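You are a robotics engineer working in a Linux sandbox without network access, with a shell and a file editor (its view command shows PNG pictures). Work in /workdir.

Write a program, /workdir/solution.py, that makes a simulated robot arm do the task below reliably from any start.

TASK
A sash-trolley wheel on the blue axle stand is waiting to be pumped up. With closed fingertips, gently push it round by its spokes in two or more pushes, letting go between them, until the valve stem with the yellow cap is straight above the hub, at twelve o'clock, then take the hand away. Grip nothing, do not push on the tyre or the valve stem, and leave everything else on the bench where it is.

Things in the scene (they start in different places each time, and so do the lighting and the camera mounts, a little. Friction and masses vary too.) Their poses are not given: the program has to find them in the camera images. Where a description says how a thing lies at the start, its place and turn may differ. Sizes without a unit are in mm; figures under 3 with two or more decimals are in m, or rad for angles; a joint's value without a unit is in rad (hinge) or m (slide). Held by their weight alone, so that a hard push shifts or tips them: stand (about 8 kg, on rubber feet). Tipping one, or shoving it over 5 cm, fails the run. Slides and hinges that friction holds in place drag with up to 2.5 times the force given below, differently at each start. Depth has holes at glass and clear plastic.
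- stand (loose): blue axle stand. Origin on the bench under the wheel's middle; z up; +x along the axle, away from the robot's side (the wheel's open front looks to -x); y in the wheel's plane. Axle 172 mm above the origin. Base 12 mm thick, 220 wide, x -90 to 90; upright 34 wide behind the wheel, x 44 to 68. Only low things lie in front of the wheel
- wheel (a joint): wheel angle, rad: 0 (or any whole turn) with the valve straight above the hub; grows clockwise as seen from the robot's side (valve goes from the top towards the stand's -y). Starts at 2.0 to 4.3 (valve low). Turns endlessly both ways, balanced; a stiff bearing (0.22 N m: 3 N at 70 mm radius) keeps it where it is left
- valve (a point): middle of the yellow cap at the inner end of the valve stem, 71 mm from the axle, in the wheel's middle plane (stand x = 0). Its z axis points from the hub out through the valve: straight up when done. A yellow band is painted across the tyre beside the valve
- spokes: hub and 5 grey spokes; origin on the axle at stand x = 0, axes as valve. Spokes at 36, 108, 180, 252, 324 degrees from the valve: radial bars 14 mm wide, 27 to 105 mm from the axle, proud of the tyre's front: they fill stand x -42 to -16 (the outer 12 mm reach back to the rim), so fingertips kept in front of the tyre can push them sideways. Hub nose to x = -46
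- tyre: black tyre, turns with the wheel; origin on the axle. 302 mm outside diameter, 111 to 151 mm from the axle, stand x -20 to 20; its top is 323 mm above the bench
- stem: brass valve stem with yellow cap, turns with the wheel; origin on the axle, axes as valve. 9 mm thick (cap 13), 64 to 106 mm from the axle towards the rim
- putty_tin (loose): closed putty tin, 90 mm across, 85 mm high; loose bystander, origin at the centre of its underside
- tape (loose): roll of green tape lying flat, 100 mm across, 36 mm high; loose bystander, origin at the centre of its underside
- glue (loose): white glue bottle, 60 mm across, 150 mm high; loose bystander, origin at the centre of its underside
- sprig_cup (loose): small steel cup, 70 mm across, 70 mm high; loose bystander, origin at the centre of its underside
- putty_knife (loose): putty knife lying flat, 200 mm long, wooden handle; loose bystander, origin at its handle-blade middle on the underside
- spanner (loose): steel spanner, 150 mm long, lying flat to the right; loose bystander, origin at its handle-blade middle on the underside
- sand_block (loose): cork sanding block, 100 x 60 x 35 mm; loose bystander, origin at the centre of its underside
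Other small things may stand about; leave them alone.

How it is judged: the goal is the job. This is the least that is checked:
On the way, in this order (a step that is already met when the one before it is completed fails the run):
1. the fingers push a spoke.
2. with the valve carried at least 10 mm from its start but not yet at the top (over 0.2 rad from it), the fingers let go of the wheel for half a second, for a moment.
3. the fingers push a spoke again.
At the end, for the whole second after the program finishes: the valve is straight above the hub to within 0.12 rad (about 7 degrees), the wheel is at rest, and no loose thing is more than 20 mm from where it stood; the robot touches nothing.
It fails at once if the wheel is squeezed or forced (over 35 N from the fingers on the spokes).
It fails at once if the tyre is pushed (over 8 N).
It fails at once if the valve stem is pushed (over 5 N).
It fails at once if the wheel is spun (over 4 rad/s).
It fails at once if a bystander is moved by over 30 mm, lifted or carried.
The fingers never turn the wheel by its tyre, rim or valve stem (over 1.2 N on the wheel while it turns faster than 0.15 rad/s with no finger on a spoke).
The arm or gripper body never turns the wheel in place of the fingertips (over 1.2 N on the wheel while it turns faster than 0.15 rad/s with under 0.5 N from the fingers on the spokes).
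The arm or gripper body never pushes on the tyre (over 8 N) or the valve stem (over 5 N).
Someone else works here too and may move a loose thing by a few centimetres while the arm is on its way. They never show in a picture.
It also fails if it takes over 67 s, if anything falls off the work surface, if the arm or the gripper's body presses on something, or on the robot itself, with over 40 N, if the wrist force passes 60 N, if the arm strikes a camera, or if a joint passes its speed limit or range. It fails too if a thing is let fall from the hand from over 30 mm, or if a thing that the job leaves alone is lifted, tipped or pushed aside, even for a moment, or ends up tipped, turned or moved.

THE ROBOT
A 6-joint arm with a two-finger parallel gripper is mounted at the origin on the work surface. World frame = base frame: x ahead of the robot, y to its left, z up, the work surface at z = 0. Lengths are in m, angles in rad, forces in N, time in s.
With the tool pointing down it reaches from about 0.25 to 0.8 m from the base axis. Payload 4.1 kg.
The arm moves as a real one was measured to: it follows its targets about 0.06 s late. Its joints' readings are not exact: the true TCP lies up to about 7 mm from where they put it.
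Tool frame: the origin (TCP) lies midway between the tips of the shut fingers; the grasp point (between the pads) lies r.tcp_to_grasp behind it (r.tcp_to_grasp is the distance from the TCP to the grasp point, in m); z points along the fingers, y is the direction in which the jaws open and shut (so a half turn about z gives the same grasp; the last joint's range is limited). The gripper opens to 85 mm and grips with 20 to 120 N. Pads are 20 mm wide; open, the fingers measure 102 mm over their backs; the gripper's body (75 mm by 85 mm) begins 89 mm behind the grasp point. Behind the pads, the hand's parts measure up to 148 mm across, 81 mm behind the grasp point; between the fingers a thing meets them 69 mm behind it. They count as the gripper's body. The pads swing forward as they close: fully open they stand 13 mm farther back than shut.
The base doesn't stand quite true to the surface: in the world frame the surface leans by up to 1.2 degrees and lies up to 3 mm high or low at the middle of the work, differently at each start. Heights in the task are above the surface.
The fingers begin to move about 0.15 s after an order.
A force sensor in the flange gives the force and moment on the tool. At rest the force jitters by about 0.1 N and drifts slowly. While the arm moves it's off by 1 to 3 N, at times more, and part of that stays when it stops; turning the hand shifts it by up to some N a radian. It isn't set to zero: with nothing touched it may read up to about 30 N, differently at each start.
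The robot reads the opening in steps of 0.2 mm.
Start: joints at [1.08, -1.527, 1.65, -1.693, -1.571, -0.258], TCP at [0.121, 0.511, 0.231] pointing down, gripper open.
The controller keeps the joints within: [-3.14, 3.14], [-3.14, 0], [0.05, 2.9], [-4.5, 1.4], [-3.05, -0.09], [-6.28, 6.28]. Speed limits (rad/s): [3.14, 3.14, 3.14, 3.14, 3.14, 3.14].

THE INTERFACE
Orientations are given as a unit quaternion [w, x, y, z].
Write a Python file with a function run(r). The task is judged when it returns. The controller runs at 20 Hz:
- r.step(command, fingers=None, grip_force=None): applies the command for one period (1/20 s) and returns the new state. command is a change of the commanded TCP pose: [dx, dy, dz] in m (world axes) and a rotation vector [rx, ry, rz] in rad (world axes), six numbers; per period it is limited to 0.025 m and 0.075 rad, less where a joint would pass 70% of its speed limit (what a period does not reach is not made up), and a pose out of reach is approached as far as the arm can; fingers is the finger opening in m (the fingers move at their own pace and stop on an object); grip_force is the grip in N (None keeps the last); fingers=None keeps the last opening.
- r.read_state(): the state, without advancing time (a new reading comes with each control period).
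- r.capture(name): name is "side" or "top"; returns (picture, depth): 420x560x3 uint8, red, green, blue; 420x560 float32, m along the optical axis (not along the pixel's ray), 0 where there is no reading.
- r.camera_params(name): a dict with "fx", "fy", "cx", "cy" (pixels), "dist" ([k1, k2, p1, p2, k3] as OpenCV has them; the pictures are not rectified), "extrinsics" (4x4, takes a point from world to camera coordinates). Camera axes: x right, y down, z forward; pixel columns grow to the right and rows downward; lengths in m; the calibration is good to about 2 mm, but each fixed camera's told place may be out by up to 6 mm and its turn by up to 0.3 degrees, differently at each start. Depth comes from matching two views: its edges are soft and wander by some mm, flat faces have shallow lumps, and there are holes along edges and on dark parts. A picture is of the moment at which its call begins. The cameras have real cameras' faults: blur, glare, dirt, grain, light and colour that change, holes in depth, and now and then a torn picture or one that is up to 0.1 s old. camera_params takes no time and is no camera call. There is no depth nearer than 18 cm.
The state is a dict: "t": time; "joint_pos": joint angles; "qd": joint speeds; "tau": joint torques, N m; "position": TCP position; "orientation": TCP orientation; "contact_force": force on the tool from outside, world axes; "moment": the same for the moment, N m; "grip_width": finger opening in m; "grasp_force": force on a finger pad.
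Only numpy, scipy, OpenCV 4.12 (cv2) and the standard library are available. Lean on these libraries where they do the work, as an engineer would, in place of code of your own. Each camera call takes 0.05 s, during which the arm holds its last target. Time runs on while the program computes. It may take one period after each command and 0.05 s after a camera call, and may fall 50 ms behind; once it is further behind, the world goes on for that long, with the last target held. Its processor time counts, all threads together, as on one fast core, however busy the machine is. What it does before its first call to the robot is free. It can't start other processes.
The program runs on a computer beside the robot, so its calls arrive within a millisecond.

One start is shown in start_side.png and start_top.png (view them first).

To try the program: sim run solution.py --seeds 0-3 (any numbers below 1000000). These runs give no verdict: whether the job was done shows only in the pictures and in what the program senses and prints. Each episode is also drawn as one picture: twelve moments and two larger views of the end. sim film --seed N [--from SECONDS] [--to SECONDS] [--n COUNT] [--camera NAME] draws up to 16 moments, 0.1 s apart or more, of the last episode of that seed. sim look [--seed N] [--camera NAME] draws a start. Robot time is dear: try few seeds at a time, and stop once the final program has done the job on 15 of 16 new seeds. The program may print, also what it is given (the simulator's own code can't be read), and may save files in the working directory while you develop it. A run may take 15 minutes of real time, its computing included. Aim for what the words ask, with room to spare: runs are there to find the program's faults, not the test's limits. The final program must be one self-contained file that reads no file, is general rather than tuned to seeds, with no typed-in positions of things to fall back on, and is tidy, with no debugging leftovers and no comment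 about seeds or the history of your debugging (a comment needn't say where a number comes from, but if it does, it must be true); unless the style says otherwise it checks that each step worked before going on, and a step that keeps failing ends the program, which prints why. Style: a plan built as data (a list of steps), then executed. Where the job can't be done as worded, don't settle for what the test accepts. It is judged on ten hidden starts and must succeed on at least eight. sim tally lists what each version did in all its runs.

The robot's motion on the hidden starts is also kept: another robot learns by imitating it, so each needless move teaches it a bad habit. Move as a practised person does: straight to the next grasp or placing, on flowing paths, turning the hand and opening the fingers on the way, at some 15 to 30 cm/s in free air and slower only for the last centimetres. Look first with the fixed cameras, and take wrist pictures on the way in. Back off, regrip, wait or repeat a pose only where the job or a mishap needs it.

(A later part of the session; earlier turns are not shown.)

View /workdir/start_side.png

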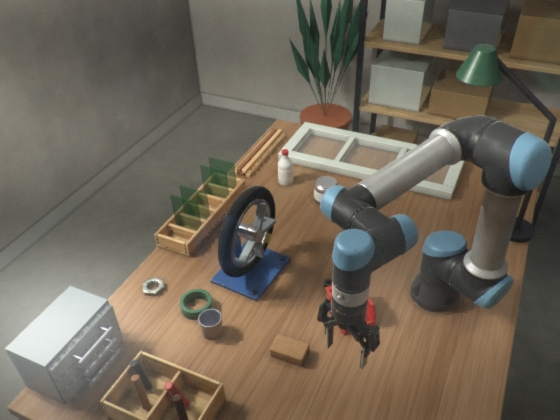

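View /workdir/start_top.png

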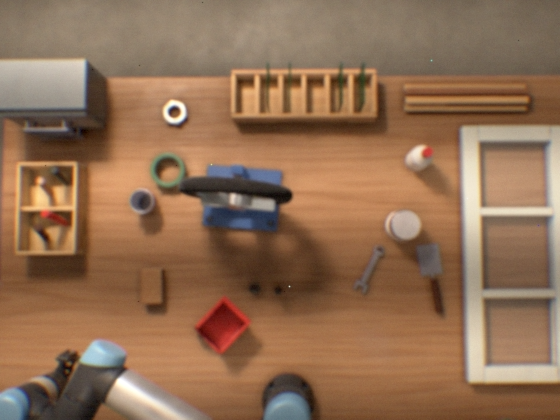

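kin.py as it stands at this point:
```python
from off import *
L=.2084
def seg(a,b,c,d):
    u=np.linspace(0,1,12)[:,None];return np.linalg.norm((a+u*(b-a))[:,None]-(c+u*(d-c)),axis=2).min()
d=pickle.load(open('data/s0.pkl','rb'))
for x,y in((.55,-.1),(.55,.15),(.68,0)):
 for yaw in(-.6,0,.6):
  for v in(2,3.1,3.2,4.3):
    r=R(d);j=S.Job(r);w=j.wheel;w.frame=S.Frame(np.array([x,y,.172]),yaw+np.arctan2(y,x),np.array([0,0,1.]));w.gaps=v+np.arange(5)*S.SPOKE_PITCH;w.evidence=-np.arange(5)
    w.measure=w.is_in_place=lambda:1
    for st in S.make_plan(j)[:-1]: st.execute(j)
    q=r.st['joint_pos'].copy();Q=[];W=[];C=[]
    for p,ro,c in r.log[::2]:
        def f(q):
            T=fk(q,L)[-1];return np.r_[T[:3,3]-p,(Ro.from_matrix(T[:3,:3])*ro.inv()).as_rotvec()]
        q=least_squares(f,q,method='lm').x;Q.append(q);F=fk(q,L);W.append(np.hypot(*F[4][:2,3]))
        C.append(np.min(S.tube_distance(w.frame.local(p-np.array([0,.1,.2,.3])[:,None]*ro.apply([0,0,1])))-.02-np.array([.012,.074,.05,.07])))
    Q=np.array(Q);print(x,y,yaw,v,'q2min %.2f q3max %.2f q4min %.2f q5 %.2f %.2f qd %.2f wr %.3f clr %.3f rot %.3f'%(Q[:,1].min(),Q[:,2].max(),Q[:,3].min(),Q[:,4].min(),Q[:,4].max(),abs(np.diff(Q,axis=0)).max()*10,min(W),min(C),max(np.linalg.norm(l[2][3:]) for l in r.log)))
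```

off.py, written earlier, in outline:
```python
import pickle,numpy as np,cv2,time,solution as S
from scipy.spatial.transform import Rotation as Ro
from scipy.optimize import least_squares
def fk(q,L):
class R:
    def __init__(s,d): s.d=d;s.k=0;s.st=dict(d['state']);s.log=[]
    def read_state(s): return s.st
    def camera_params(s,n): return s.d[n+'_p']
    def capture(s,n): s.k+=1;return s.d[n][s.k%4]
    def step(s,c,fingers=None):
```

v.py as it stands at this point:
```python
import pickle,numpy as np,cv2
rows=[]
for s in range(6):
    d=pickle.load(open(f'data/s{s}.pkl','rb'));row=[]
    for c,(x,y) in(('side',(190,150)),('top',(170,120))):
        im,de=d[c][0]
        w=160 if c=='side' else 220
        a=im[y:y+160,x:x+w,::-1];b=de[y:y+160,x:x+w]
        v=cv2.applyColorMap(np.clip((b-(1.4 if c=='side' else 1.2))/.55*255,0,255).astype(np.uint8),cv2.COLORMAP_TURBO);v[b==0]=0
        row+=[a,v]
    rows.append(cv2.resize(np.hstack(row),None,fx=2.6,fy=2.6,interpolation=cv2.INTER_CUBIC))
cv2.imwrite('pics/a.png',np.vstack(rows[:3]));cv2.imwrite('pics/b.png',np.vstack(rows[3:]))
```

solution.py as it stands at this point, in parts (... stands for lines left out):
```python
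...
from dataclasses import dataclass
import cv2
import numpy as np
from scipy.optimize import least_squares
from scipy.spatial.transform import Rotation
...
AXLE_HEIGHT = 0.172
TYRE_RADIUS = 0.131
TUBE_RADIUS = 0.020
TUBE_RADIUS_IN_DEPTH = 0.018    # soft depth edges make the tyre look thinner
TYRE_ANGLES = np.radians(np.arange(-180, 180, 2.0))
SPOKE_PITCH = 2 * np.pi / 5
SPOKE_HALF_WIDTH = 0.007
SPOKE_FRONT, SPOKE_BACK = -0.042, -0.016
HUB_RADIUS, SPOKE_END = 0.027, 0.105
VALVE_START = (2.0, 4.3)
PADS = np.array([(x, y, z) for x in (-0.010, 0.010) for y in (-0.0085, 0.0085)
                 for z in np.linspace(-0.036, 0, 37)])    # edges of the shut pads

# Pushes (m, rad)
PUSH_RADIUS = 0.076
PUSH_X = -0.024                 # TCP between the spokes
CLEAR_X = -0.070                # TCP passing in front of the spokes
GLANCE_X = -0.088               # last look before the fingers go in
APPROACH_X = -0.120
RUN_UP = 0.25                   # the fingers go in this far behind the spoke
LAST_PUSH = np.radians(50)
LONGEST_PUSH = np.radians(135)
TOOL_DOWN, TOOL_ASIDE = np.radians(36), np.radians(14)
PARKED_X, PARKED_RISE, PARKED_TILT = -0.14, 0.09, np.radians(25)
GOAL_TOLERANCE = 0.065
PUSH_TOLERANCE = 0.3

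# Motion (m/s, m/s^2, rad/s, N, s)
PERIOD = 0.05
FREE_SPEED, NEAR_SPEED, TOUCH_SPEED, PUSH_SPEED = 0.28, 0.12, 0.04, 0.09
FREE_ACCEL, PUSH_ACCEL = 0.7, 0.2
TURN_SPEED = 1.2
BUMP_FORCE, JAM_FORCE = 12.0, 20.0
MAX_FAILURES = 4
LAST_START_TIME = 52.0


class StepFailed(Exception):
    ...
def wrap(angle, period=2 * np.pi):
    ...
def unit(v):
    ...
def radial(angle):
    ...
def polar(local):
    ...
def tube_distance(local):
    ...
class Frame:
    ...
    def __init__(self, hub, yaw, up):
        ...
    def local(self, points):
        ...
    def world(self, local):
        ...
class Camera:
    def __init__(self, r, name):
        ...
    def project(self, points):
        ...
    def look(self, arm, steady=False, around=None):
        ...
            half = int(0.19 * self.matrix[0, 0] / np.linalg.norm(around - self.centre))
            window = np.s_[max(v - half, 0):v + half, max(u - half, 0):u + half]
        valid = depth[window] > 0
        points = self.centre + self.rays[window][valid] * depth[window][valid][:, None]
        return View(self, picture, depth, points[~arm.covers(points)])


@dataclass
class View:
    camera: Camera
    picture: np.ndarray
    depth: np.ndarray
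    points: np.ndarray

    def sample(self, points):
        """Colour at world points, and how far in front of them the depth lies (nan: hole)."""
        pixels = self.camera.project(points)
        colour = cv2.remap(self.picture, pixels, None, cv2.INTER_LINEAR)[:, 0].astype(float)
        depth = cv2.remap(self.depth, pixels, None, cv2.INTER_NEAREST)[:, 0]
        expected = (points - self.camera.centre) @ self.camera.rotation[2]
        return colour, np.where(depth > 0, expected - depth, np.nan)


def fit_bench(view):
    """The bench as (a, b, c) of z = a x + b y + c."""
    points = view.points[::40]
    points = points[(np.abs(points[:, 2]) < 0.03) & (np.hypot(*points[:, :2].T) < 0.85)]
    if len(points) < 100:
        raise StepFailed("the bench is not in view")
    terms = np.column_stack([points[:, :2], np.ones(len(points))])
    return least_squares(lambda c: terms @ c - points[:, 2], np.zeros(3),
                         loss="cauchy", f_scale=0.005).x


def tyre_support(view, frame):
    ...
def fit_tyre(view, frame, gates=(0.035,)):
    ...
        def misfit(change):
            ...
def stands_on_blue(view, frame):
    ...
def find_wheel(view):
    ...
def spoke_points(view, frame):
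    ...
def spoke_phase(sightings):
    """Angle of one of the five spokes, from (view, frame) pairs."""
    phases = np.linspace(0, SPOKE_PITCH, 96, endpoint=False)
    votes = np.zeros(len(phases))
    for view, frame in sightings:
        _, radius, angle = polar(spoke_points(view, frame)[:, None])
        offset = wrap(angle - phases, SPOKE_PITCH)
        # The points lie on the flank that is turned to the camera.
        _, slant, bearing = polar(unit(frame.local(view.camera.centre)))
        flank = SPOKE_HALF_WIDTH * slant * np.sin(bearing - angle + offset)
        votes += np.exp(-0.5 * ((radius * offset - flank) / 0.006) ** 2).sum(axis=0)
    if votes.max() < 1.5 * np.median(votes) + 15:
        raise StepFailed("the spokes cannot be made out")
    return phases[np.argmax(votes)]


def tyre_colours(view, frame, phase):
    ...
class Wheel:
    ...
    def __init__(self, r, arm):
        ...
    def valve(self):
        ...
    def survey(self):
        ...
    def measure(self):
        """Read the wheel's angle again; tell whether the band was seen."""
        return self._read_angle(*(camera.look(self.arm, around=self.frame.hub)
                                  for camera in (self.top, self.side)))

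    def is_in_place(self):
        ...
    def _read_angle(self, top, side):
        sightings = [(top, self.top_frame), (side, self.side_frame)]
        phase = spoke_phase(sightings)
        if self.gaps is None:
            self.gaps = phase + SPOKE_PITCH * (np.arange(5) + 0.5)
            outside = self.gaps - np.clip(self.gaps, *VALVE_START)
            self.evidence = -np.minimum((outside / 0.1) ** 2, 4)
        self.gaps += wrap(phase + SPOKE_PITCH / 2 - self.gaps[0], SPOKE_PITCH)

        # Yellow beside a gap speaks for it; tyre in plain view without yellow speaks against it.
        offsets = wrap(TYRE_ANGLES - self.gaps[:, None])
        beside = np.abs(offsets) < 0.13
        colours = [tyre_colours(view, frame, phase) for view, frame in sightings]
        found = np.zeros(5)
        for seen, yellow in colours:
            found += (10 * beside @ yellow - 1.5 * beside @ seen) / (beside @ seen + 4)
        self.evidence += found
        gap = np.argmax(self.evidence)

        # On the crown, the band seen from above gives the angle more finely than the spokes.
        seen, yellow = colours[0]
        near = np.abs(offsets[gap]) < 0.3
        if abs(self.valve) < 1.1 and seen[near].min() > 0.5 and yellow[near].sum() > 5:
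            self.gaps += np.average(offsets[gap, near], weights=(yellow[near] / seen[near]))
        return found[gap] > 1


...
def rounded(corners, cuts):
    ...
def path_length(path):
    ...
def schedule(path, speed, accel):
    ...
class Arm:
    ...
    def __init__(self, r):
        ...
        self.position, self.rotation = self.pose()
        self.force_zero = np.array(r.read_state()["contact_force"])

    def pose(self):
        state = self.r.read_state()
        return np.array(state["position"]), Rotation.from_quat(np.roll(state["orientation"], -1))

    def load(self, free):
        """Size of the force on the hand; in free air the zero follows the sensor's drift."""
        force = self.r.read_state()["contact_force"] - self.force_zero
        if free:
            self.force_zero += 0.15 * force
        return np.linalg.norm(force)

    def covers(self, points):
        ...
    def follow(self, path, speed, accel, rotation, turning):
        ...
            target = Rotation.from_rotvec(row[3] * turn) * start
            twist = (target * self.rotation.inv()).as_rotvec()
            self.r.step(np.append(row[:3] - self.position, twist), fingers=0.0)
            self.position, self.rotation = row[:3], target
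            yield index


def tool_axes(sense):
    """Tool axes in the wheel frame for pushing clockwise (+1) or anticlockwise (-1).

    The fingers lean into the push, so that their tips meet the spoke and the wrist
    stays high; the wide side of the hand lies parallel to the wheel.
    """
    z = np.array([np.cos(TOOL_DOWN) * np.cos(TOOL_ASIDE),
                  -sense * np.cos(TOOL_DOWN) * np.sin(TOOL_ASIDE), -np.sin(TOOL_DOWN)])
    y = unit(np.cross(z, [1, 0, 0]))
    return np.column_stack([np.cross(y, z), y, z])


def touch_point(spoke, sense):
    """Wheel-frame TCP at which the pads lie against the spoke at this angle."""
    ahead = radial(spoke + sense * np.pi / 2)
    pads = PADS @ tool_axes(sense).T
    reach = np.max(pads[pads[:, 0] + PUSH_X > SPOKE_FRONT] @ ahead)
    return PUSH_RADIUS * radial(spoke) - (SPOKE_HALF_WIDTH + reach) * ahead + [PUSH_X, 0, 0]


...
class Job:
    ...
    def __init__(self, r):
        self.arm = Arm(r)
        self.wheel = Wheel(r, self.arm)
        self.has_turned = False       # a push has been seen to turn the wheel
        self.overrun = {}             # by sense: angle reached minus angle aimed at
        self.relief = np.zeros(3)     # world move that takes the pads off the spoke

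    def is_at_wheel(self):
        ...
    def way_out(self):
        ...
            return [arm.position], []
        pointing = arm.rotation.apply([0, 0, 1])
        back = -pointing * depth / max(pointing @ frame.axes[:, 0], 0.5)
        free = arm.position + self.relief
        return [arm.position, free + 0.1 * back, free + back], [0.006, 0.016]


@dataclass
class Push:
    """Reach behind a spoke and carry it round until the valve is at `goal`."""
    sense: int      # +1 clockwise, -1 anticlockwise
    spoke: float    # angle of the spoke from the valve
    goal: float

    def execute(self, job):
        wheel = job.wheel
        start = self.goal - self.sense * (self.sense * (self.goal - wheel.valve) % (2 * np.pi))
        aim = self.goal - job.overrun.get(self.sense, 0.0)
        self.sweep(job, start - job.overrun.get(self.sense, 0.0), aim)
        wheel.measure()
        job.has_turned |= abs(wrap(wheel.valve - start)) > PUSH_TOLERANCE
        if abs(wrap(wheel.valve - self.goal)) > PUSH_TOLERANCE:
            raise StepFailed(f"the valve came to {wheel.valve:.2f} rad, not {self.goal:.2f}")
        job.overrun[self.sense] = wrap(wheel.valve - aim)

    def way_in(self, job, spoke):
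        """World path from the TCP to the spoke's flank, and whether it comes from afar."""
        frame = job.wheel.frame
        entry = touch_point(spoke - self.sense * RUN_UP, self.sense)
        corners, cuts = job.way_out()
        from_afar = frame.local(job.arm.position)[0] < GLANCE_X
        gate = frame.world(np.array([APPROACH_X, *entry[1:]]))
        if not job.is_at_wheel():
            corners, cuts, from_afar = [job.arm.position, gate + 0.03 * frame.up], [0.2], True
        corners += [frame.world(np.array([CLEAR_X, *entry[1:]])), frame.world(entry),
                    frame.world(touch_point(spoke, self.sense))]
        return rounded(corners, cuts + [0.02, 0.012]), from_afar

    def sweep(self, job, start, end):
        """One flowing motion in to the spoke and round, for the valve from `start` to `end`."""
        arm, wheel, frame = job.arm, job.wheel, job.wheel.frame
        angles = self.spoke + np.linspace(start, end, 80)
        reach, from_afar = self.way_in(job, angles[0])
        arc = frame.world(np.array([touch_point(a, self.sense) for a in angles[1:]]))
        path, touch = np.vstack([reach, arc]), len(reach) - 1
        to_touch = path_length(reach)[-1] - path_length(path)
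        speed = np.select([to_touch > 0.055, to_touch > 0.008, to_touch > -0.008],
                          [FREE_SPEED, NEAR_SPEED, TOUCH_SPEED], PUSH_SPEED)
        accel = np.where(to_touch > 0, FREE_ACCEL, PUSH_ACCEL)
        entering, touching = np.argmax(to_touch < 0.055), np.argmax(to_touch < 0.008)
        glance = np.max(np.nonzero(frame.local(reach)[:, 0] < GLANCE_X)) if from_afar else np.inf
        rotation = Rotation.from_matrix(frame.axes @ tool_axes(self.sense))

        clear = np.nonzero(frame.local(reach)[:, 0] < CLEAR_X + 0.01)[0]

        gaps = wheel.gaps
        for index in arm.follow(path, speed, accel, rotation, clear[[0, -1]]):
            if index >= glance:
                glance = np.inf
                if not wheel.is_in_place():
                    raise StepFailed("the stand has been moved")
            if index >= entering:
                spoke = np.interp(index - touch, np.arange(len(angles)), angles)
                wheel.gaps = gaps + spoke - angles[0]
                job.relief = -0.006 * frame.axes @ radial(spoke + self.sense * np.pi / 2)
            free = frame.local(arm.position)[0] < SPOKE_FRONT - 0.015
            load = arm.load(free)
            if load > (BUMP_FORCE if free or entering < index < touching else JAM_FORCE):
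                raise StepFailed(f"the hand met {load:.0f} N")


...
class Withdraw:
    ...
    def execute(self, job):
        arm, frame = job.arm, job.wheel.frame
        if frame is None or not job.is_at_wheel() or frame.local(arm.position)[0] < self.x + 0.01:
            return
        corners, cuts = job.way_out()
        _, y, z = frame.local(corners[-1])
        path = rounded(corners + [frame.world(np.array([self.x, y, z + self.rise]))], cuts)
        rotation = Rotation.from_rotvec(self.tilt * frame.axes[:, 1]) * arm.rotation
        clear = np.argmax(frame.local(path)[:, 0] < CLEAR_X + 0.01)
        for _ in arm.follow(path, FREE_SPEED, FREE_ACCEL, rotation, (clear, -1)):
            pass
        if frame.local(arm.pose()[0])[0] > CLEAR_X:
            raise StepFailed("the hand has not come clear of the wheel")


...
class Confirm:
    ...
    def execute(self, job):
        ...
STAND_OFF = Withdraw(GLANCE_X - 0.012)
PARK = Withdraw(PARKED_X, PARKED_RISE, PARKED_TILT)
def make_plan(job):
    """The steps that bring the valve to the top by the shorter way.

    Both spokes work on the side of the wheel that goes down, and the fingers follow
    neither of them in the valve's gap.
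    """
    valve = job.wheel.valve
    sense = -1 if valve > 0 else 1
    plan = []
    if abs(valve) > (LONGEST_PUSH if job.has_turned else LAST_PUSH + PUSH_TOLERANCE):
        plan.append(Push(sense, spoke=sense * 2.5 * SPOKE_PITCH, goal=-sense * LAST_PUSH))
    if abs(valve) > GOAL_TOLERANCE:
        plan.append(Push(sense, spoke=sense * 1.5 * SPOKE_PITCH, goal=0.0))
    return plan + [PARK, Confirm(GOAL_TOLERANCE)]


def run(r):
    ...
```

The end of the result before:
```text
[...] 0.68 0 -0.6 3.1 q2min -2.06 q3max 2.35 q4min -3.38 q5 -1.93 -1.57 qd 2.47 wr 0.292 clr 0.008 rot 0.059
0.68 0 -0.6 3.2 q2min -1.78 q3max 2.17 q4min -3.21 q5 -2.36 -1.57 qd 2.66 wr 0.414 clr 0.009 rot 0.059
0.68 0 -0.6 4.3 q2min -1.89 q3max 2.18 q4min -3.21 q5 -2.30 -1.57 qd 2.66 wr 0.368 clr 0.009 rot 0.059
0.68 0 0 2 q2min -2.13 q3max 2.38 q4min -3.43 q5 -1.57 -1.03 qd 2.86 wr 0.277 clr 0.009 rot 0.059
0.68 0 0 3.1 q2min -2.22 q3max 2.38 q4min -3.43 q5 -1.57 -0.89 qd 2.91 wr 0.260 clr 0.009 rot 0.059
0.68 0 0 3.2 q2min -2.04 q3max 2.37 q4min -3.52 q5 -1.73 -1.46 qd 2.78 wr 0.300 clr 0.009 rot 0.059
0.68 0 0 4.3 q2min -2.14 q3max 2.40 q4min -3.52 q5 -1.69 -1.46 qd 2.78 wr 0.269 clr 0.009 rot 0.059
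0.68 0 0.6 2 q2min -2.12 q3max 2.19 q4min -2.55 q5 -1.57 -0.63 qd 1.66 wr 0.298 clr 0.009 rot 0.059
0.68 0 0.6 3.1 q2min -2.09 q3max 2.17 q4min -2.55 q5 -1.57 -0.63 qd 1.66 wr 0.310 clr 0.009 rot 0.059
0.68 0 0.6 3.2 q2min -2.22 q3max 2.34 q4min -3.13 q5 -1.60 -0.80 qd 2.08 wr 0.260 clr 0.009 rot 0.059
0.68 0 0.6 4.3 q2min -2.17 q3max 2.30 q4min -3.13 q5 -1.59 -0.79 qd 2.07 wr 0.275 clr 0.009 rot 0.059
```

```bash
cd /workdir; python3 - <<'E'
s=open('solution.py').read()
def rep(a,b):
    global s
    assert a in s,a
    s=s.replace(a,b)
rep('-0.14, 0.09, np.radians(25)','-0.14, 0.09, np.radians(15)')
rep('TURN_SPEED = 1.2','WITHDRAW_SPEED = 0.2\nTURN_SPEED = 0.9')
rep('arm.follow(path, FREE_SPEED, FREE_ACCEL, rotation, (clear','arm.follow(path, WITHDRAW_SPEED, FREE_ACCEL, rotation, (clear')
rep('TOOL_DOWN, TOOL_ASIDE = np.radians(36), np.radians(14)','''TOOL_ASIDE = np.radians(14)
TOOL_DOWN = ([0.55, 0.62], np.radians([42, 34]))    # by the hub's distance from the base''')
rep('APPROACH_X = -0.120','APPROACH_X = -0.110')
rep('def tool_axes(sense):','def tool_axes(frame, sense):')
rep('''    stays high; the wide side of the hand lies parallel to the wheel.
    """
    z = np.array([np.cos(TOOL_DOWN) * np.cos(TOOL_ASIDE),
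                  -sense * np.cos(TOOL_DOWN) * np.sin(TOOL_ASIDE), -np.sin(TOOL_DOWN)])''','''    stays clear of bench and base; the wide side of the hand lies parallel to the wheel.
    """
    down = np.interp(np.hypot(*frame.hub[:2]), *TOOL_DOWN)
    z = np.array([np.cos(down) * np.cos(TOOL_ASIDE),
                  -sense * np.cos(down) * np.sin(TOOL_ASIDE), -np.sin(down)])''')
rep('def touch_point(spoke, sense)','def touch_point(frame, spoke, sense)')
rep('tool_axes(sense).T','tool_axes(frame, sense).T')
rep('tool_axes(self.sense)','tool_axes(frame, self.sense)')
rep('touch_point(spoke','touch_point(frame, spoke')
rep('touch_point(a,','touch_point(frame, a,')
open('solution.py','w').write(s)
E
python3 kin.py | awk '{print $1,$2,$3,$4,"q3",$8,"qd",$15,"wr",$17}' | sort -k8 -r | head -6
cat > mk.py <<'E'
s=open('solution.py').read()+'''

import pickle
_run=run
class Tap:
    def __init__(s,r): s.r=r;s.log=[];s.caps=[];s.cmd=np.array(r.read_state()['position'])
    def __getattr__(s,n): return getattr(s.r,n)
    def step(s,c,**k):
        st=s.r.step(c,**k);s.cmd=s.cmd+c[:3];s.log.append((s.cmd,st));return st
    def capture(s,n):
        t=s.r.read_state()['t'];c=s.r.capture(n);s.caps.append((t,n,c,s.r.read_state()));return c
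_ra=Wheel._read_angle;_sp=spoke_phase;_ev=[]
def spoke_phase(x):
    global _ph
    _ph=_sp(x);return _ph
def ra(s,a,b):
    pred=s.valve if s.gaps is not None else np.nan
    o=_ra(s,a,b);t=s.arm.r.read_state()['t']
    print('t %.2f pred %.1f valve %.1f spokes %+.1f band %d'%(t,*np.degrees([pred,s.valve,wrap(_ph+SPOKE_PITCH/2-s.valve,SPOKE_PITCH)]),o),s.evidence.round(1),(s.frame.hub*1e3).round(),round(np.degrees(s.frame.yaw),1),(s.top_frame.local(s.side_frame.hub)*1e3).round(),s.support)
    _ev.append((t,s.frame.hub,s.frame.axes,s.valve,[(f.hub,f.yaw,f.up) for f in(s.top_frame,s.side_frame)]));return o
Wheel._read_angle=ra
def run(r):
    t=Tap(r)
    try: _run(t)
    finally:
        n=int(t.caps[0][2][0].astype(np.int64).sum());print('log',n)
        pickle.dump(dict(log=t.log,caps=t.caps,ev=_ev,top_p=r.camera_params('top'),side_p=r.camera_params('side')),open('data/l%d.pkl'%n,'wb'))
'''
open('dev.py','w').write(s)
E
cat > go.sh <<'E'
python3 mk.py; sim run dev.py --seeds $1 | tee out.txt
awk '/^seed/{s=$2+0} /^ *log /{print "mv data/l"$2".pkl data/r"s".pkl"}' out.txt | sh
E
sh go.sh 0; ls pics
```

```text
0.55 -0.1 0.6 3.2 q3 2.41 qd 1.82 wr 0.174
0.55 -0.1 0 3.1 q3 2.60 qd 1.74 wr 0.171
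0.55 -0.1 0.6 2 q3 2.39 qd 1.73 wr 0.211
0.55 0.15 0 2 q3 2.60 qd 1.69 wr 0.241
0.55 0.15 0 3.1 q3 2.60 qd 1.69 wr 0.234
0.55 -0.1 0 2 q3 2.60 qd 1.65 wr 0.191
seed 0: ran (11.61 s, 0.06 s of it while the program computed)
  peaks (forces smoothed over 0.04 s; joint_speed as a share of its limit): {'wrist_N': 10.64, 'joint_speed': 0.51}
  printed:
    t 0.30 pred nan valve -176.2 spokes +0.0 band 1 [-6.5 -1.3  5.8 -3.9 -6.6] [579. -21. 169.] -25.2 [ -6.  -6. -12.] 1516
    t 6.05 pred -50.0 valve -51.0 spokes +0.0 band 1 [-7.6 -2.5 19.7 -6.6 -7.7] [579. -21. 169.] -25.2 [ -6.  -6. -12.] 1516
    t 8.75 pred 0.0 valve 2.3 spokes -0.8 band 1 [-8.7 -4.  34.5 -8.1 -8.8] [579. -21. 169.] -25.2 [ -6.  -6. -12.] 1516
    t 10.25 pred 2.3 valve 2.9 spokes +0.1 band 1 [-9.9 -5.7 49.6 -9.6 -9.9] [580. -20. 169.] -25.2 [ -4.  -4. -12.] 1539
    Done: the valve is +0.051 rad from the top.
    log 75066597
seed 0 drawn, picture: /workdir/pics/film_7_0.png
1 run
a.png
b.png
film_7_0.png
```

View /workdir/pics/film_7_0.png

```bash
cd /workdir; cat > an.py <<'E'
from off import *
import sys
d=pickle.load(open(f'data/r{sys.argv[1]}.pkl','rb'));_,hub,ax,_,_=d['ev'][0];f0=d['log'][0][1]['contact_force']
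for c,s in d['log'][40::2]:
    l=(s['position']-hub)@ax;x,ra,an=S.polar(l);print('%.2f x %.0f r %.0f a %.0f'%(s['t'],x*1e3,ra*1e3,np.degrees(an)),((c-s['position'])@ax*1e3).round(1),((s['contact_force']-f0)@ax).round(1),round(s['grip_width'],4))
ims=[]
for t,n,(im,de),st in d['caps']:
    if t<1:continue
    u,v=S.Camera(R({**d,'state':st}),n).project(hub[None]).ravel().astype(int);a=cv2.resize(im[v-80:v+80,u-80:u+80,::-1],None,fx=3,fy=3,interpolation=cv2.INTER_CUBIC);cv2.putText(a,'%.2f'%t,(5,20),0,.7,(255,255,255));ims.append(a)
ims=ims[:6]+ims[-2:]
cv2.imwrite('pics/a.png',np.vstack([np.hstack(ims[:4]),np.hstack(ims[4:])]))
E
python3 an.py 0
```

View /workdir/pics/a.png

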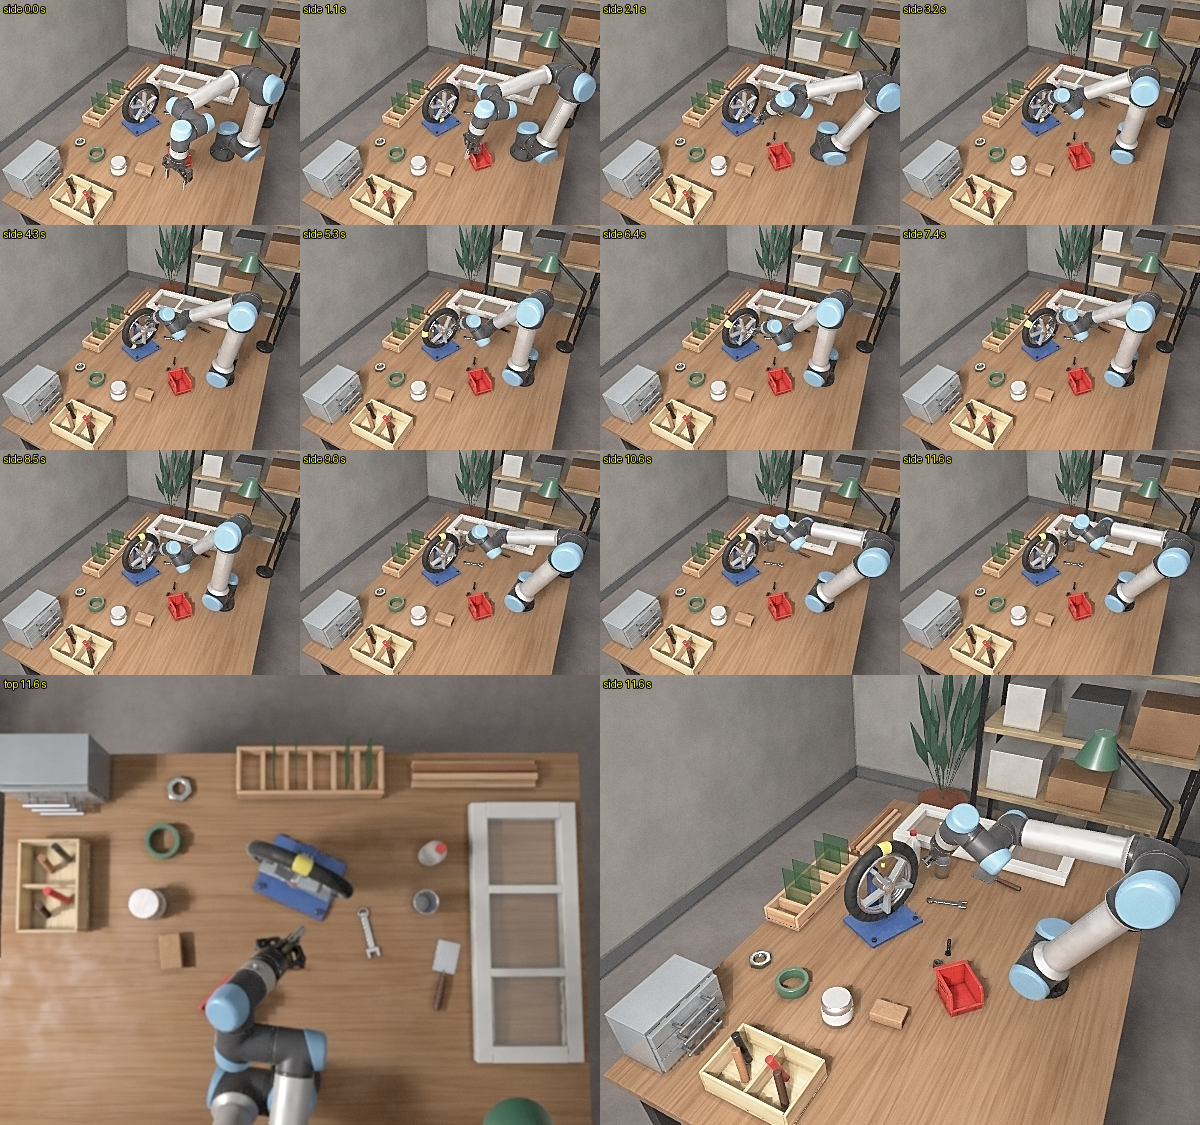

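```text
2.35 x -208 r 120 a -41 [14.2 -6.6  0.3] [ 6.  -3.4  2.1] 0.0
2.45 x -183 r 114 a -36 [14.3 -6.4 -0.1] [ 4.8 -2.6  2.7] 0.0
2.55 x -157 r 107 a -32 [14.4 -6.1 -0.7] [ 5.8 -4.1  3.4] 0.0
2.65 x -131 r 101 a -27 [14.6 -5.6 -1.7] [ 6.2 -4.3  3.7] 0.0
2.75 x -106 r 94 a -23 [12.4 -3.9 -2.8] [ 6.7 -3.4  2.4] 0.0
2.90 x -84 r 85 a -21 [ 6.  -0.8 -2.5] [ 5.2 -5.1  5.3] 0.0
3.00 x -73 r 80 a -22 [ 6.2 -0.  -2.1] [ 6.1 -6.9  3.4] 0.0
3.10 x -62 r 78 a -23 [ 6.8 -0.  -0.1] [ 6.1 -3.5  3.9] 0.0
3.20 x -50 r 78 a -23 [ 6.7 -0.1  0.1] [ 5.5 -5.8  3.7] 0.0
3.30 x -38 r 78 a -23 [ 6.6 -0.6  0.2] [ 6.  -5.2  3. ] 0.0
3.40 x -28 r 77 a -20 [ 3.1 -3.8  1.2] [ 6.1 -4.9  4.2] 0.0
3.50 x -24 r 77 a -16 [ 0.2 -2.4  0.9] [ 6.2 -4.5  3.5] 0.0
3.60 x -24 r 78 a -12 [-0.1 -2.1  0.7] [ 5.6 -5.2  2.7] 0.0
3.70 x -24 r 78 a -10 [ 0.1 -3.   1. ] [10.1  5.1 -2.1] -0.0
3.80 x -24 r 77 a -7 [ 0.2 -3.1  1. ] [ 9.1  2.3 -1.2] -0.0
3.90 x -24 r 77 a -4 [ 0.3 -3.7  1. ] [ 8.3  3.4 -2.5] -0.0
4.00 x -24 r 77 a -0 [ 0.3 -5.   0.8] [ 6.   4.9 -1.3] -0.0
4.10 x -24 r 77 a 5 [ 0.2 -6.   0.1] [ 7.4  4.2 -0.1] -0.0
4.20 x -24 r 77 a 12 [ 0.2 -6.  -0.7] [7.3 4.1 2.2] -0.0
4.30 x -24 r 77 a 18 [ 0.1 -5.8 -1.5] [7.1 4.3 2.2] -0.0
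4.40 x -24 r 77 a 25 [ 0.1 -5.6 -2.2] [5.5 4.2 3.4] -0.0
4.50 x -24 r 77 a 32 [ 0.  -5.2 -2.9] [6.7 4.1 4.3] -0.0
4.60 x -24 r 77 a 38 [-0.1 -4.9 -3.5] [6.6 4.6 5.6] -0.0
4.70 x -24 r 77 a 45 [-0.1 -4.4 -4.1] [6.2 3.  7.3] -0.0
4.80 x -24 r 77 a 51 [-0.2 -3.9 -4.6] [5.8 3.  7. ] -0.0
4.90 x -24 r 77 a 58 [-0.2 -3.4 -5.1] [6.5 2.8 8.8] 0.0
5.00 x -24 r 77 a 64 [-0.3 -3.  -5.4] [6.4 2.1 9.5] 0.0
5.10 x -24 r 77 a 71 [-0.4 -2.4 -5.8] [4.6 1.2 9.4] 0.0
5.20 x -24 r 77 a 78 [-0.4 -1.7 -6. ] [ 6.2  0.3 10.1] 0.0
5.30 x -24 r 77 a 84 [-0.4 -1.  -6.2] [ 6.5 -0.6 10.4] 0.0
5.40 x -24 r 78 a 91 [-0.4 -0.3 -6.2] [ 4.9 -1.5 10.2] 0.0
5.50 x -24 r 78 a 97 [-0.5  0.4 -6.2] [ 5.2 -2.8 11.7] 0.0
5.60 x -24 r 78 a 104 [-0.5  0.9 -5.3] [ 5.3 -2.9 11.7] -0.0
5.70 x -24 r 78 a 109 [-0.5  1.  -4. ] [ 6.4 -4.1 11. ] -0.0
5.80 x -24 r 78 a 113 [-0.4  0.8 -2.9] [ 5.8 -4.  10.9] -0.0
5.90 x -24 r 78 a 115 [-0.4  0.3 -1.7] [ 6.4 -4.9 11.6] -0.0
6.10 x -24 r 78 a 116 [-0.9 -0.3 -0. ] [ 6.9 -4.   9.1] -0.0
6.20 x -26 r 78 a 114 [-2.2 -0.9  3.6] [ 7.  -4.9  3.3] -0.0
6.30 x -32 r 76 a 109 [-6.1  1.3  5.7] [ 6.3 -7.   3.6] -0.0
6.40 x -44 r 70 a 101 [-9.2  2.5  7.9] [ 6.4 -5.5  2.3] -0.0
6.50 x -60 r 65 a 90 [-6.7  2.6  8.2] [ 3.7 -6.6  2.8] -0.0
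6.60 x -69 r 61 a 75 [-1.3  3.8 10.5] [ 4.9 -6.7  2.7] -0.0
6.70 x -70 r 63 a 56 [-0.   4.2 11.2] [ 8.1 -4.1  5. ] -0.0
6.80 x -69 r 70 a 40 [2.1 2.6 7. ] [ 4.7 -5.3  4.2] -0.0
6.90 x -63 r 76 a 32 [5.7 0.9 2.4] [ 4.8 -5.4  7.3] -0.0
7.00 x -52 r 78 a 30 [ 6.7 -0.1 -0.3] [ 5.5 -4.8  4.3] -0.0
7.10 x -40 r 78 a 30 [ 6.7 -0.2 -0.3] [ 5.6 -4.3  4.8] -0.0
7.20 x -29 r 78 a 32 [ 3.9 -2.9 -2.4] [ 6.3 -3.8  4.5] -0.0
7.30 x -24 r 77 a 37 [ 0.4 -2.8 -2.2] [ 6.9 -6.   3.1] -0.0
7.40 x -24 r 77 a 41 [-0.2 -2.1 -1.7] [3.6 2.  9.9] -0.0
7.50 x -24 r 77 a 44 [-0.1 -2.6 -1.7] [5.9 4.1 6.6] -0.0
7.60 x -24 r 77 a 46 [-0.1 -2.4 -2.1] [6.3 3.7 6.2] -0.0
7.70 x -24 r 77 a 49 [-0.1 -2.3 -2.3] [6.  3.6 6.5] -0.0
7.80 x -24 r 77 a 53 [-0.2 -2.7 -3.1] [5.9 4.3 8.1] -0.0
7.90 x -24 r 77 a 57 [-0.3 -3.1 -4.4] [5.5 4.4 9.4] 0.0
8.00 x -24 r 77 a 63 [-0.3 -3.2 -5.4] [5.2 2.4 9.8] 0.0
8.10 x -24 r 77 a 70 [-0.3 -2.5 -5.7] [ 6.1  2.3 10.5] 0.0
8.20 x -24 r 77 a 76 [-0.4 -1.8 -6. ] [ 5.   0.8 11.2] 0.0
8.30 x -24 r 77 a 83 [-0.4 -1.  -5.4] [ 6.4 -0.4 10.7] 0.0
8.40 x -24 r 78 a 88 [-0.4 -0.5 -4.2] [ 5.7 -0.9 11.1] 0.0
8.50 x -24 r 78 a 92 [-0.4 -0.3 -3. ] [ 6.  -0.7 10.6] 0.0
8.60 x -24 r 78 a 94 [-0.4 -0.3 -1.8] [ 6.6 -3.2  9.3] 0.0
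8.80 x -24 r 78 a 95 [-0.9 -0.4  0. ] [ 7.3 -2.4  8.8] 0.0
8.90 x -26 r 78 a 93 [-1.9 -0.2  3.7] [ 6.7 -5.7  2.4] -0.0
9.00 x -31 r 78 a 88 [-5.8  1.3  5.7] [ 7.1 -6.6  4.4] -0.0
9.10 x -43 r 76 a 80 [-8.3  2.2  7.1] [ 6.  -5.8  3. ] -0.0
9.20 x -58 r 76 a 70 [-8.2  1.8  7.4] [ 6.4 -5.8  2.5] -0.0
9.30 x -72 r 79 a 61 [-7.2  0.5  8.8] [ 5.7 -5.4  2.1] -0.0
9.40 x -84 r 87 a 51 [-6.9 -0.2  9. ] [ 4.9 -6.3  4.7] -0.0
9.50 x -96 r 98 a 44 [-7.  -0.2  8.8] [ 5.5 -5.1  3.4] -0.0
9.60 x -108 r 109 a 39 [-7.  -0.1  8.6] [ 9.1 -5.6  5. ] -0.0
9.70 x -120 r 122 a 34 [-6.7 -0.1  8.1] [ 7.2 -4.5  2.7] -0.0
9.80 x -131 r 134 a 31 [-4.7 -0.1  5.1] [ 6.9 -4.6  4.2] -0.0
9.90 x -137 r 141 a 29 [-2.1 -0.1  1.8] [ 5.6 -5.   3.5] -0.0
```

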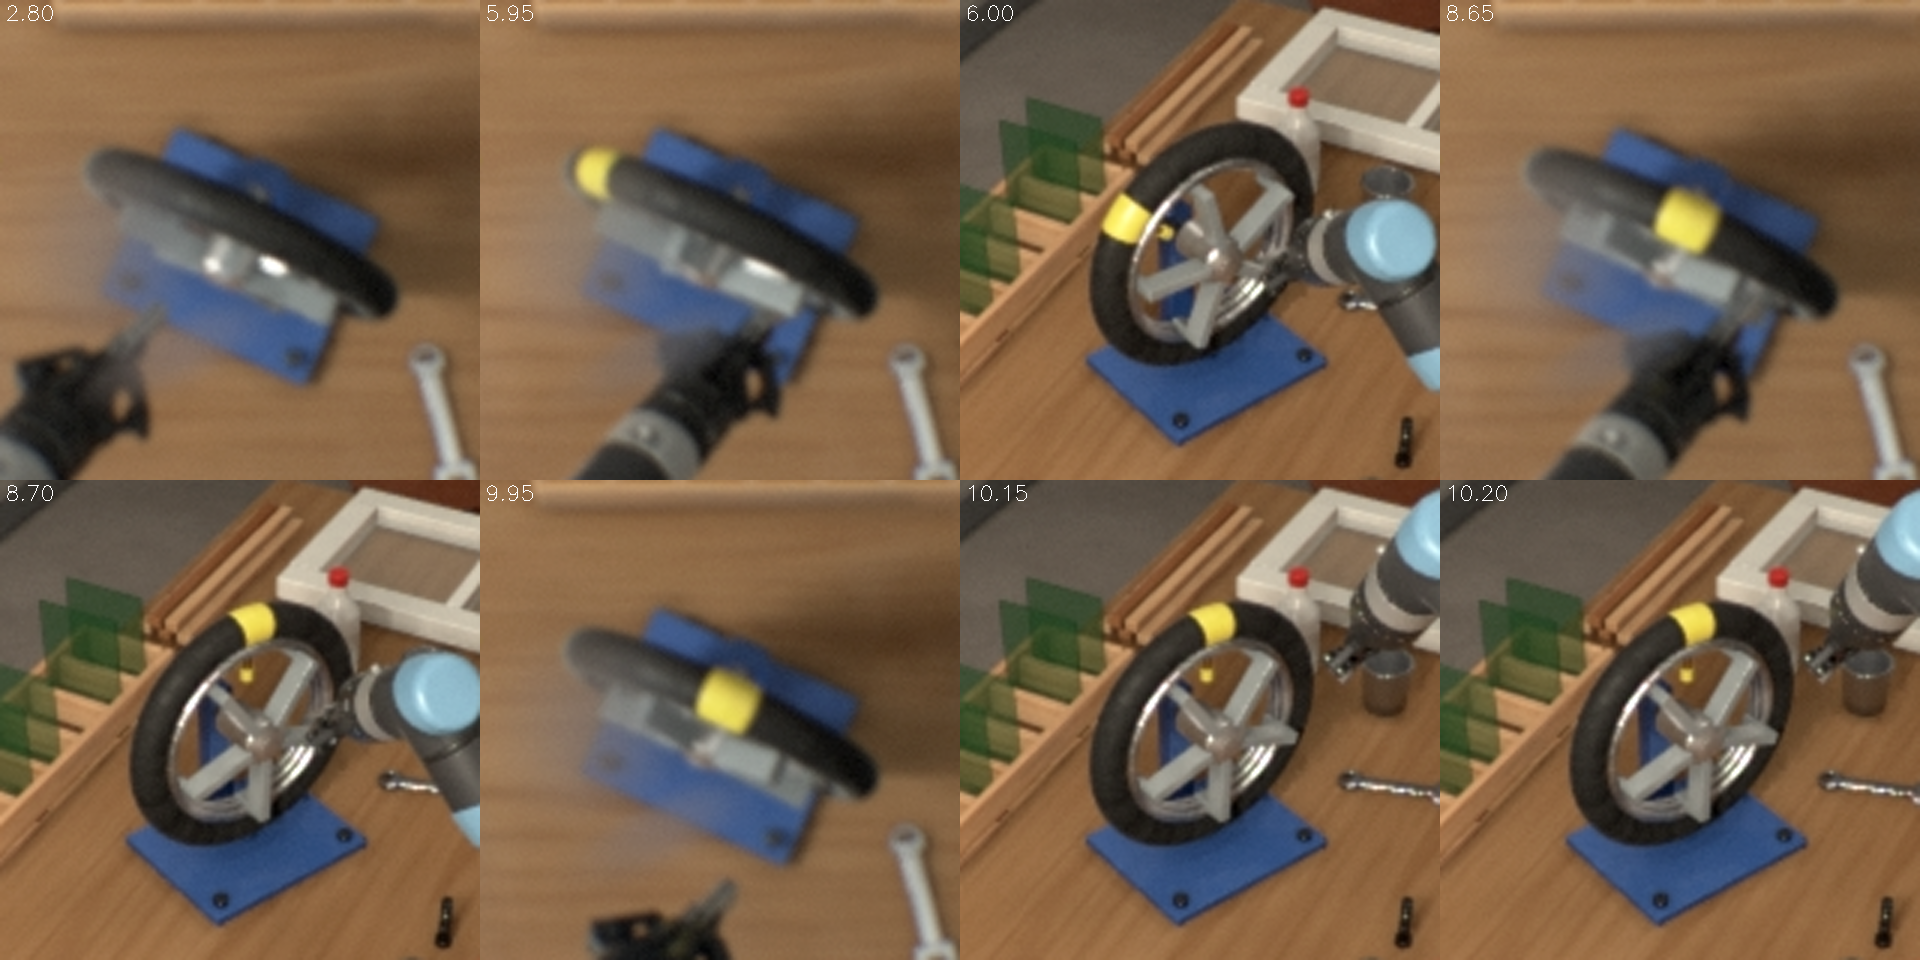

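```bash
cd /workdir; python3 - <<'E'
s=open('solution.py').read()
def rep(a,b):
    global s
    assert a in s,a
    s=s.replace(a,b)
rep('LAST_PUSH = np.radians(50)','LAST_PUSH = np.radians(64)      # nearly one spoke pitch, so both pushes end alike')
rep('np.radians(135)','np.radians(145)')
rep('GOAL_TOLERANCE = 0.065','TRIM_TOLERANCE = 0.035\nGOAL_TOLERANCE = 0.07')
rep('SPOKE_PITCH, 96,','SPOKE_PITCH, 144,')
rep('abs(self.valve) < 1.1','abs(self.valve) < 0.6')
rep('''        return self._read_angle(*(camera.look(self.arm, around=self.frame.hub)
                                  for camera in (self.top, self.side)))''','''        side = self.side.look(self.arm, around=self.frame.hub)
        top = self.top.look(self.arm, around=self.frame.hub)
        return self._read_angle(top, side)''')
rep('''        start = self.goal - self.sense * (self.sense * (self.goal - wheel.valve) % (2 * np.pi))
        aim = self.goal - job.overrun.get(self.sense, 0.0)
        self.sweep(job, start - job.overrun.get(self.sense, 0.0), aim)
''','''        start, overrun = wheel.valve, job.overrun[self.sense]
        self.sweep(job, start - overrun, self.goal - overrun)
''')
rep('job.overrun[self.sense] = wrap(wheel.valve - aim)','job.overrun[self.sense] += wheel.valve - self.goal')
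rep('''        self.has_turned = False       # a push has been seen to turn the wheel
        self.overrun = {}             # by sense: angle reached minus angle aimed at
        self.relief = np.zeros(3)     #''','''        self.has_turned = False             # a push has been seen to turn the wheel
        self.overrun = {1: 0.0, -1: 0.0}    # by sense: angle reached minus angle aimed at
        self.relief = np.zeros(3)           #''')
rep('''@dataclass
class Withdraw''','''@dataclass
class Trim:
    """If the last push left the valve short of the top, press on without letting go."""
    push: Push

    def execute(self, job):
        arm, wheel, sense = job.arm, job.wheel, self.push.sense
        short = -sense * wheel.valve
        if short < TRIM_TOLERANCE:
            return
        ahead = wheel.frame.axes @ radial(self.push.spoke + sense * (np.pi - short) / 2)
        path = np.linspace(arm.position, arm.position + short * PUSH_RADIUS * ahead, 9)
        for _ in arm.follow(path, TOUCH_SPEED, PUSH_ACCEL, arm.rotation, (0, -1)):
            arm.check_load(JAM_FORCE, free=False)
        wheel.measure()
        if abs(wheel.valve) > GOAL_TOLERANCE:
            raise StepFailed(f"pressing on left the valve at {wheel.valve:.2f} rad")


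@dataclass
class Withdraw''')
rep('''    def load(self, free):
        """Size of the force on the hand; in free air the zero follows the sensor's drift."""''','''    def check_load(self, limit, free):
        """Fail on a force over the limit; in free air the zero follows the sensor's drift."""''')
rep('''        if free:
            self.force_zero += 0.15 * force
        return np.linalg.norm(force)
''','''        if np.linalg.norm(force) > limit:
            raise StepFailed(f"the hand met {np.linalg.norm(force):.0f} N")
        if free:
            self.force_zero += 0.15 * force
''')
rep('''            load = arm.load(free)
            if load > (BUMP_FORCE if free or entering < index < touching else JAM_FORCE):
                raise StepFailed(f"the hand met {load:.0f} N")
''','''            arm.check_load(BUMP_FORCE if free or entering < index < touching else JAM_FORCE, free)
''')
rep('''        plan.append(Push(sense, spoke=sense * 1.5 * SPOKE_PITCH, goal=0.0))
''','''        last = Push(sense, spoke=sense * 1.5 * SPOKE_PITCH, goal=0.0)
        plan += [last, Trim(last)]
''')
rep('frame.local(arm.position)[0] < self.x + 0.01','frame.local(arm.position)[0] < CLEAR_X')
rep('''self.sense))

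        clear =''','''self.sense))
        clear =''')
open('solution.py','w').write(s)
E
sh go.sh 1-5
```

```text
seed 1: ran (11.35 s, 0.1 s of it while the program computed)
  peaks (forces smoothed over 0.04 s; joint_speed as a share of its limit): {'wrist_N': 6.58, 'joint_speed': 0.48}
  printed:
    t 0.35 pred nan valve -165.5 spokes +0.0 band 1 [-6.1 -1.2  2.7 -5.3 -6.1] [653. 155. 170.] 9.5 [ -1. -12.   1.] 1734
    t 5.55 pred -64.0 valve -65.5 spokes +0.0 band 1 [-6.7 -1.9 13.3 -7.8 -6.8] [653. 155. 170.] 9.5 [ -1. -12.   1.] 1734
    t 8.50 pred 0.0 valve 0.1 spokes -0.6 band 1 [-7.5 -3.2 28.  -9.3 -7.5] [653. 155. 170.] 9.5 [ -1. -12.   1.] 1734
    t 10.00 pred 0.1 valve 0.1 spokes +0.9 band 1 [ -8.4  -4.8  42.9 -11.   -8.3] [653. 155. 170.] 9.2 [ -2. -13.   2.] 1673
    Done: the valve is +0.002 rad from the top.
    log 82407547
seed 2: ran (12.26 s, 0.11 s of it while the program computed)
  peaks (forces smoothed over 0.04 s; joint_speed as a share of its limit): {'wrist_N': 10.95, 'joint_speed': 0.51}; upsets: ['stand was moved 19 mm at 5.0 s']
  printed:
    t 0.36 pred nan valve -161.0 spokes +0.0 band 1 [-6.1 -1.1  2.3 -5.3 -6.7] [625.  44. 174.] -8.7 [ 0.  7. -4.] 1406
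    Step failed: the spokes cannot be made out.
    t 6.71 pred -64.0 valve -64.0 spokes +0.0 band 1 [-7.1 -2.2 13.3 -7.9 -7.7] [642.  36. 175.] -9.6 [ 2.  6. -4.] 1571
    t 9.46 pred 0.0 valve -1.3 spokes -0.2 band 1 [-8.2 -3.5 27.9 -9.6 -8.7] [642.  36. 175.] -9.6 [ 2.  6. -4.] 1571
    t 10.96 pred -1.3 valve -1.7 spokes +0.2 band 1 [ -9.3  -4.8  42.4 -11.4  -9.7] [642.  36. 175.] -8.7 [ 2.  4. -3.] 1524
    Done: the valve is -0.030 rad from the top.
    log 63861261
seed 3: ran (11.81 s, 0.06 s of it while the program computed)
  peaks (forces smoothed over 0.04 s; joint_speed as a share of its limit): {'wrist_N': 5.81, 'joint_speed': 0.52}; upsets: ['stand was moved 25 mm at 2.9 s']
  printed:
    t 0.36 pred nan valve 140.5 spokes -0.0 band 0 [-4.4  0.   0.  -5.4 -6.6] [612.  -7. 180.] 22.5 [1. 3. 1.] 1595
    Step failed: the stand has been moved.
    t 3.41 pred 140.5 valve 140.5 spokes -0.0 band 0 [-4.9  0.   0.  -6.7 -9.1] [599.  14. 179.] 22.4 [-0.  3.  2.] 1533
    t 6.01 pred 64.0 valve 69.0 spokes -0.0 band 1 [ -7.5   2.5   0.   -6.7 -10.8] [599.  14. 179.] 22.4 [-0.  3.  2.] 1533
    t 9.01 pred 0.0 valve -0.9 spokes -0.6 band 1 [ -9.1  16.6  -0.4  -6.7 -10.8] [599.  14. 179.] 22.4 [-0.  3.  2.] 1533
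    t 10.51 pred -0.9 valve -1.2 spokes +0.2 band 1 [-10.9  30.   -0.7  -6.7 -10.8] [599.  14. 179.] 22.4 [2. 3. 2.] 1490
    Done: the valve is -0.021 rad from the top.
    log 72763938
seed 4: ran (11.61 s, 0.11 s of it while the program computed)
  peaks (forces smoothed over 0.04 s; joint_speed as a share of its limit): {'wrist_N': 6.73, 'joint_speed': 0.44}
  printed:
    t 0.35 pred nan valve 149.5 spokes -0.0 band 1 [-5.2  5.1 -0.8 -5.5 -6.3] [635. -29. 166.] -35.1 [-0.  6.  1.] 1409
    t 5.90 pred 64.0 valve 57.5 spokes +0.0 band 1 [-7.6 17.9 -1.1 -6.7 -7.1] [635. -29. 166.] -35.1 [-0.  6.  1.] 1409
    t 8.75 pred 0.0 valve -0.6 spokes +0.6 band 1 [-8.1 32.3 -2.4 -6.6 -8.2] [635. -29. 166.] -35.1 [-0.  6.  1.] 1409
    t 10.25 pred -0.6 valve -0.6 spokes +0.6 band 1 [-9.3 46.9 -3.1 -7.7 -9.4] [634. -29. 166.] -35.3 [-1.  6.  2.] 1483
    Done: the valve is -0.010 rad from the top.
    log 64851185
seed 5: ran (11.3 s, 0.05 s of it while the program computed)
  peaks (forces smoothed over 0.04 s; joint_speed as a share of its limit): {'wrist_N': 5.52, 'joint_speed': 0.55}
  printed:
    t 0.30 pred nan valve 142.0 spokes -0.0 band 1 [-5.   2.5 -0.8 -5.7 -6.6] [570. -60. 168.] -0.1 [0. 6. 8.] 1513
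    t 5.50 pred 64.0 valve 64.0 spokes +0.0 band 1 [-7.6 10.5 -0.8 -6.6 -7.9] [570. -60. 168.] -0.1 [0. 6. 8.] 1513
    t 8.45 pred 0.0 valve -1.5 spokes +0.5 band 1 [-9.5 24.2 -1.9 -7.4 -8.8] [570. -60. 168.] -0.1 [0. 6. 8.] 1513
    t 10.00 pred -1.5 valve -2.0 spokes +1.0 band 1 [-11.4  38.6  -3.   -8.4  -9.7] [571. -61. 168.] -0.1 [2. 6. 9.] 1586
    Done: the valve is -0.035 rad from the top.
    log 92077984
seed 1 drawn, picture: /workdir/pics/film_12_1.png
seed 2 drawn, picture: /workdir/pics/film_12_2.png
seed 3 drawn, picture: /workdir/pics/film_12_3.png
seed 4 drawn, picture: /workdir/pics/film_12_4.png
seed 5 drawn, picture: /workdir/pics/film_12_5.png
5 run
```

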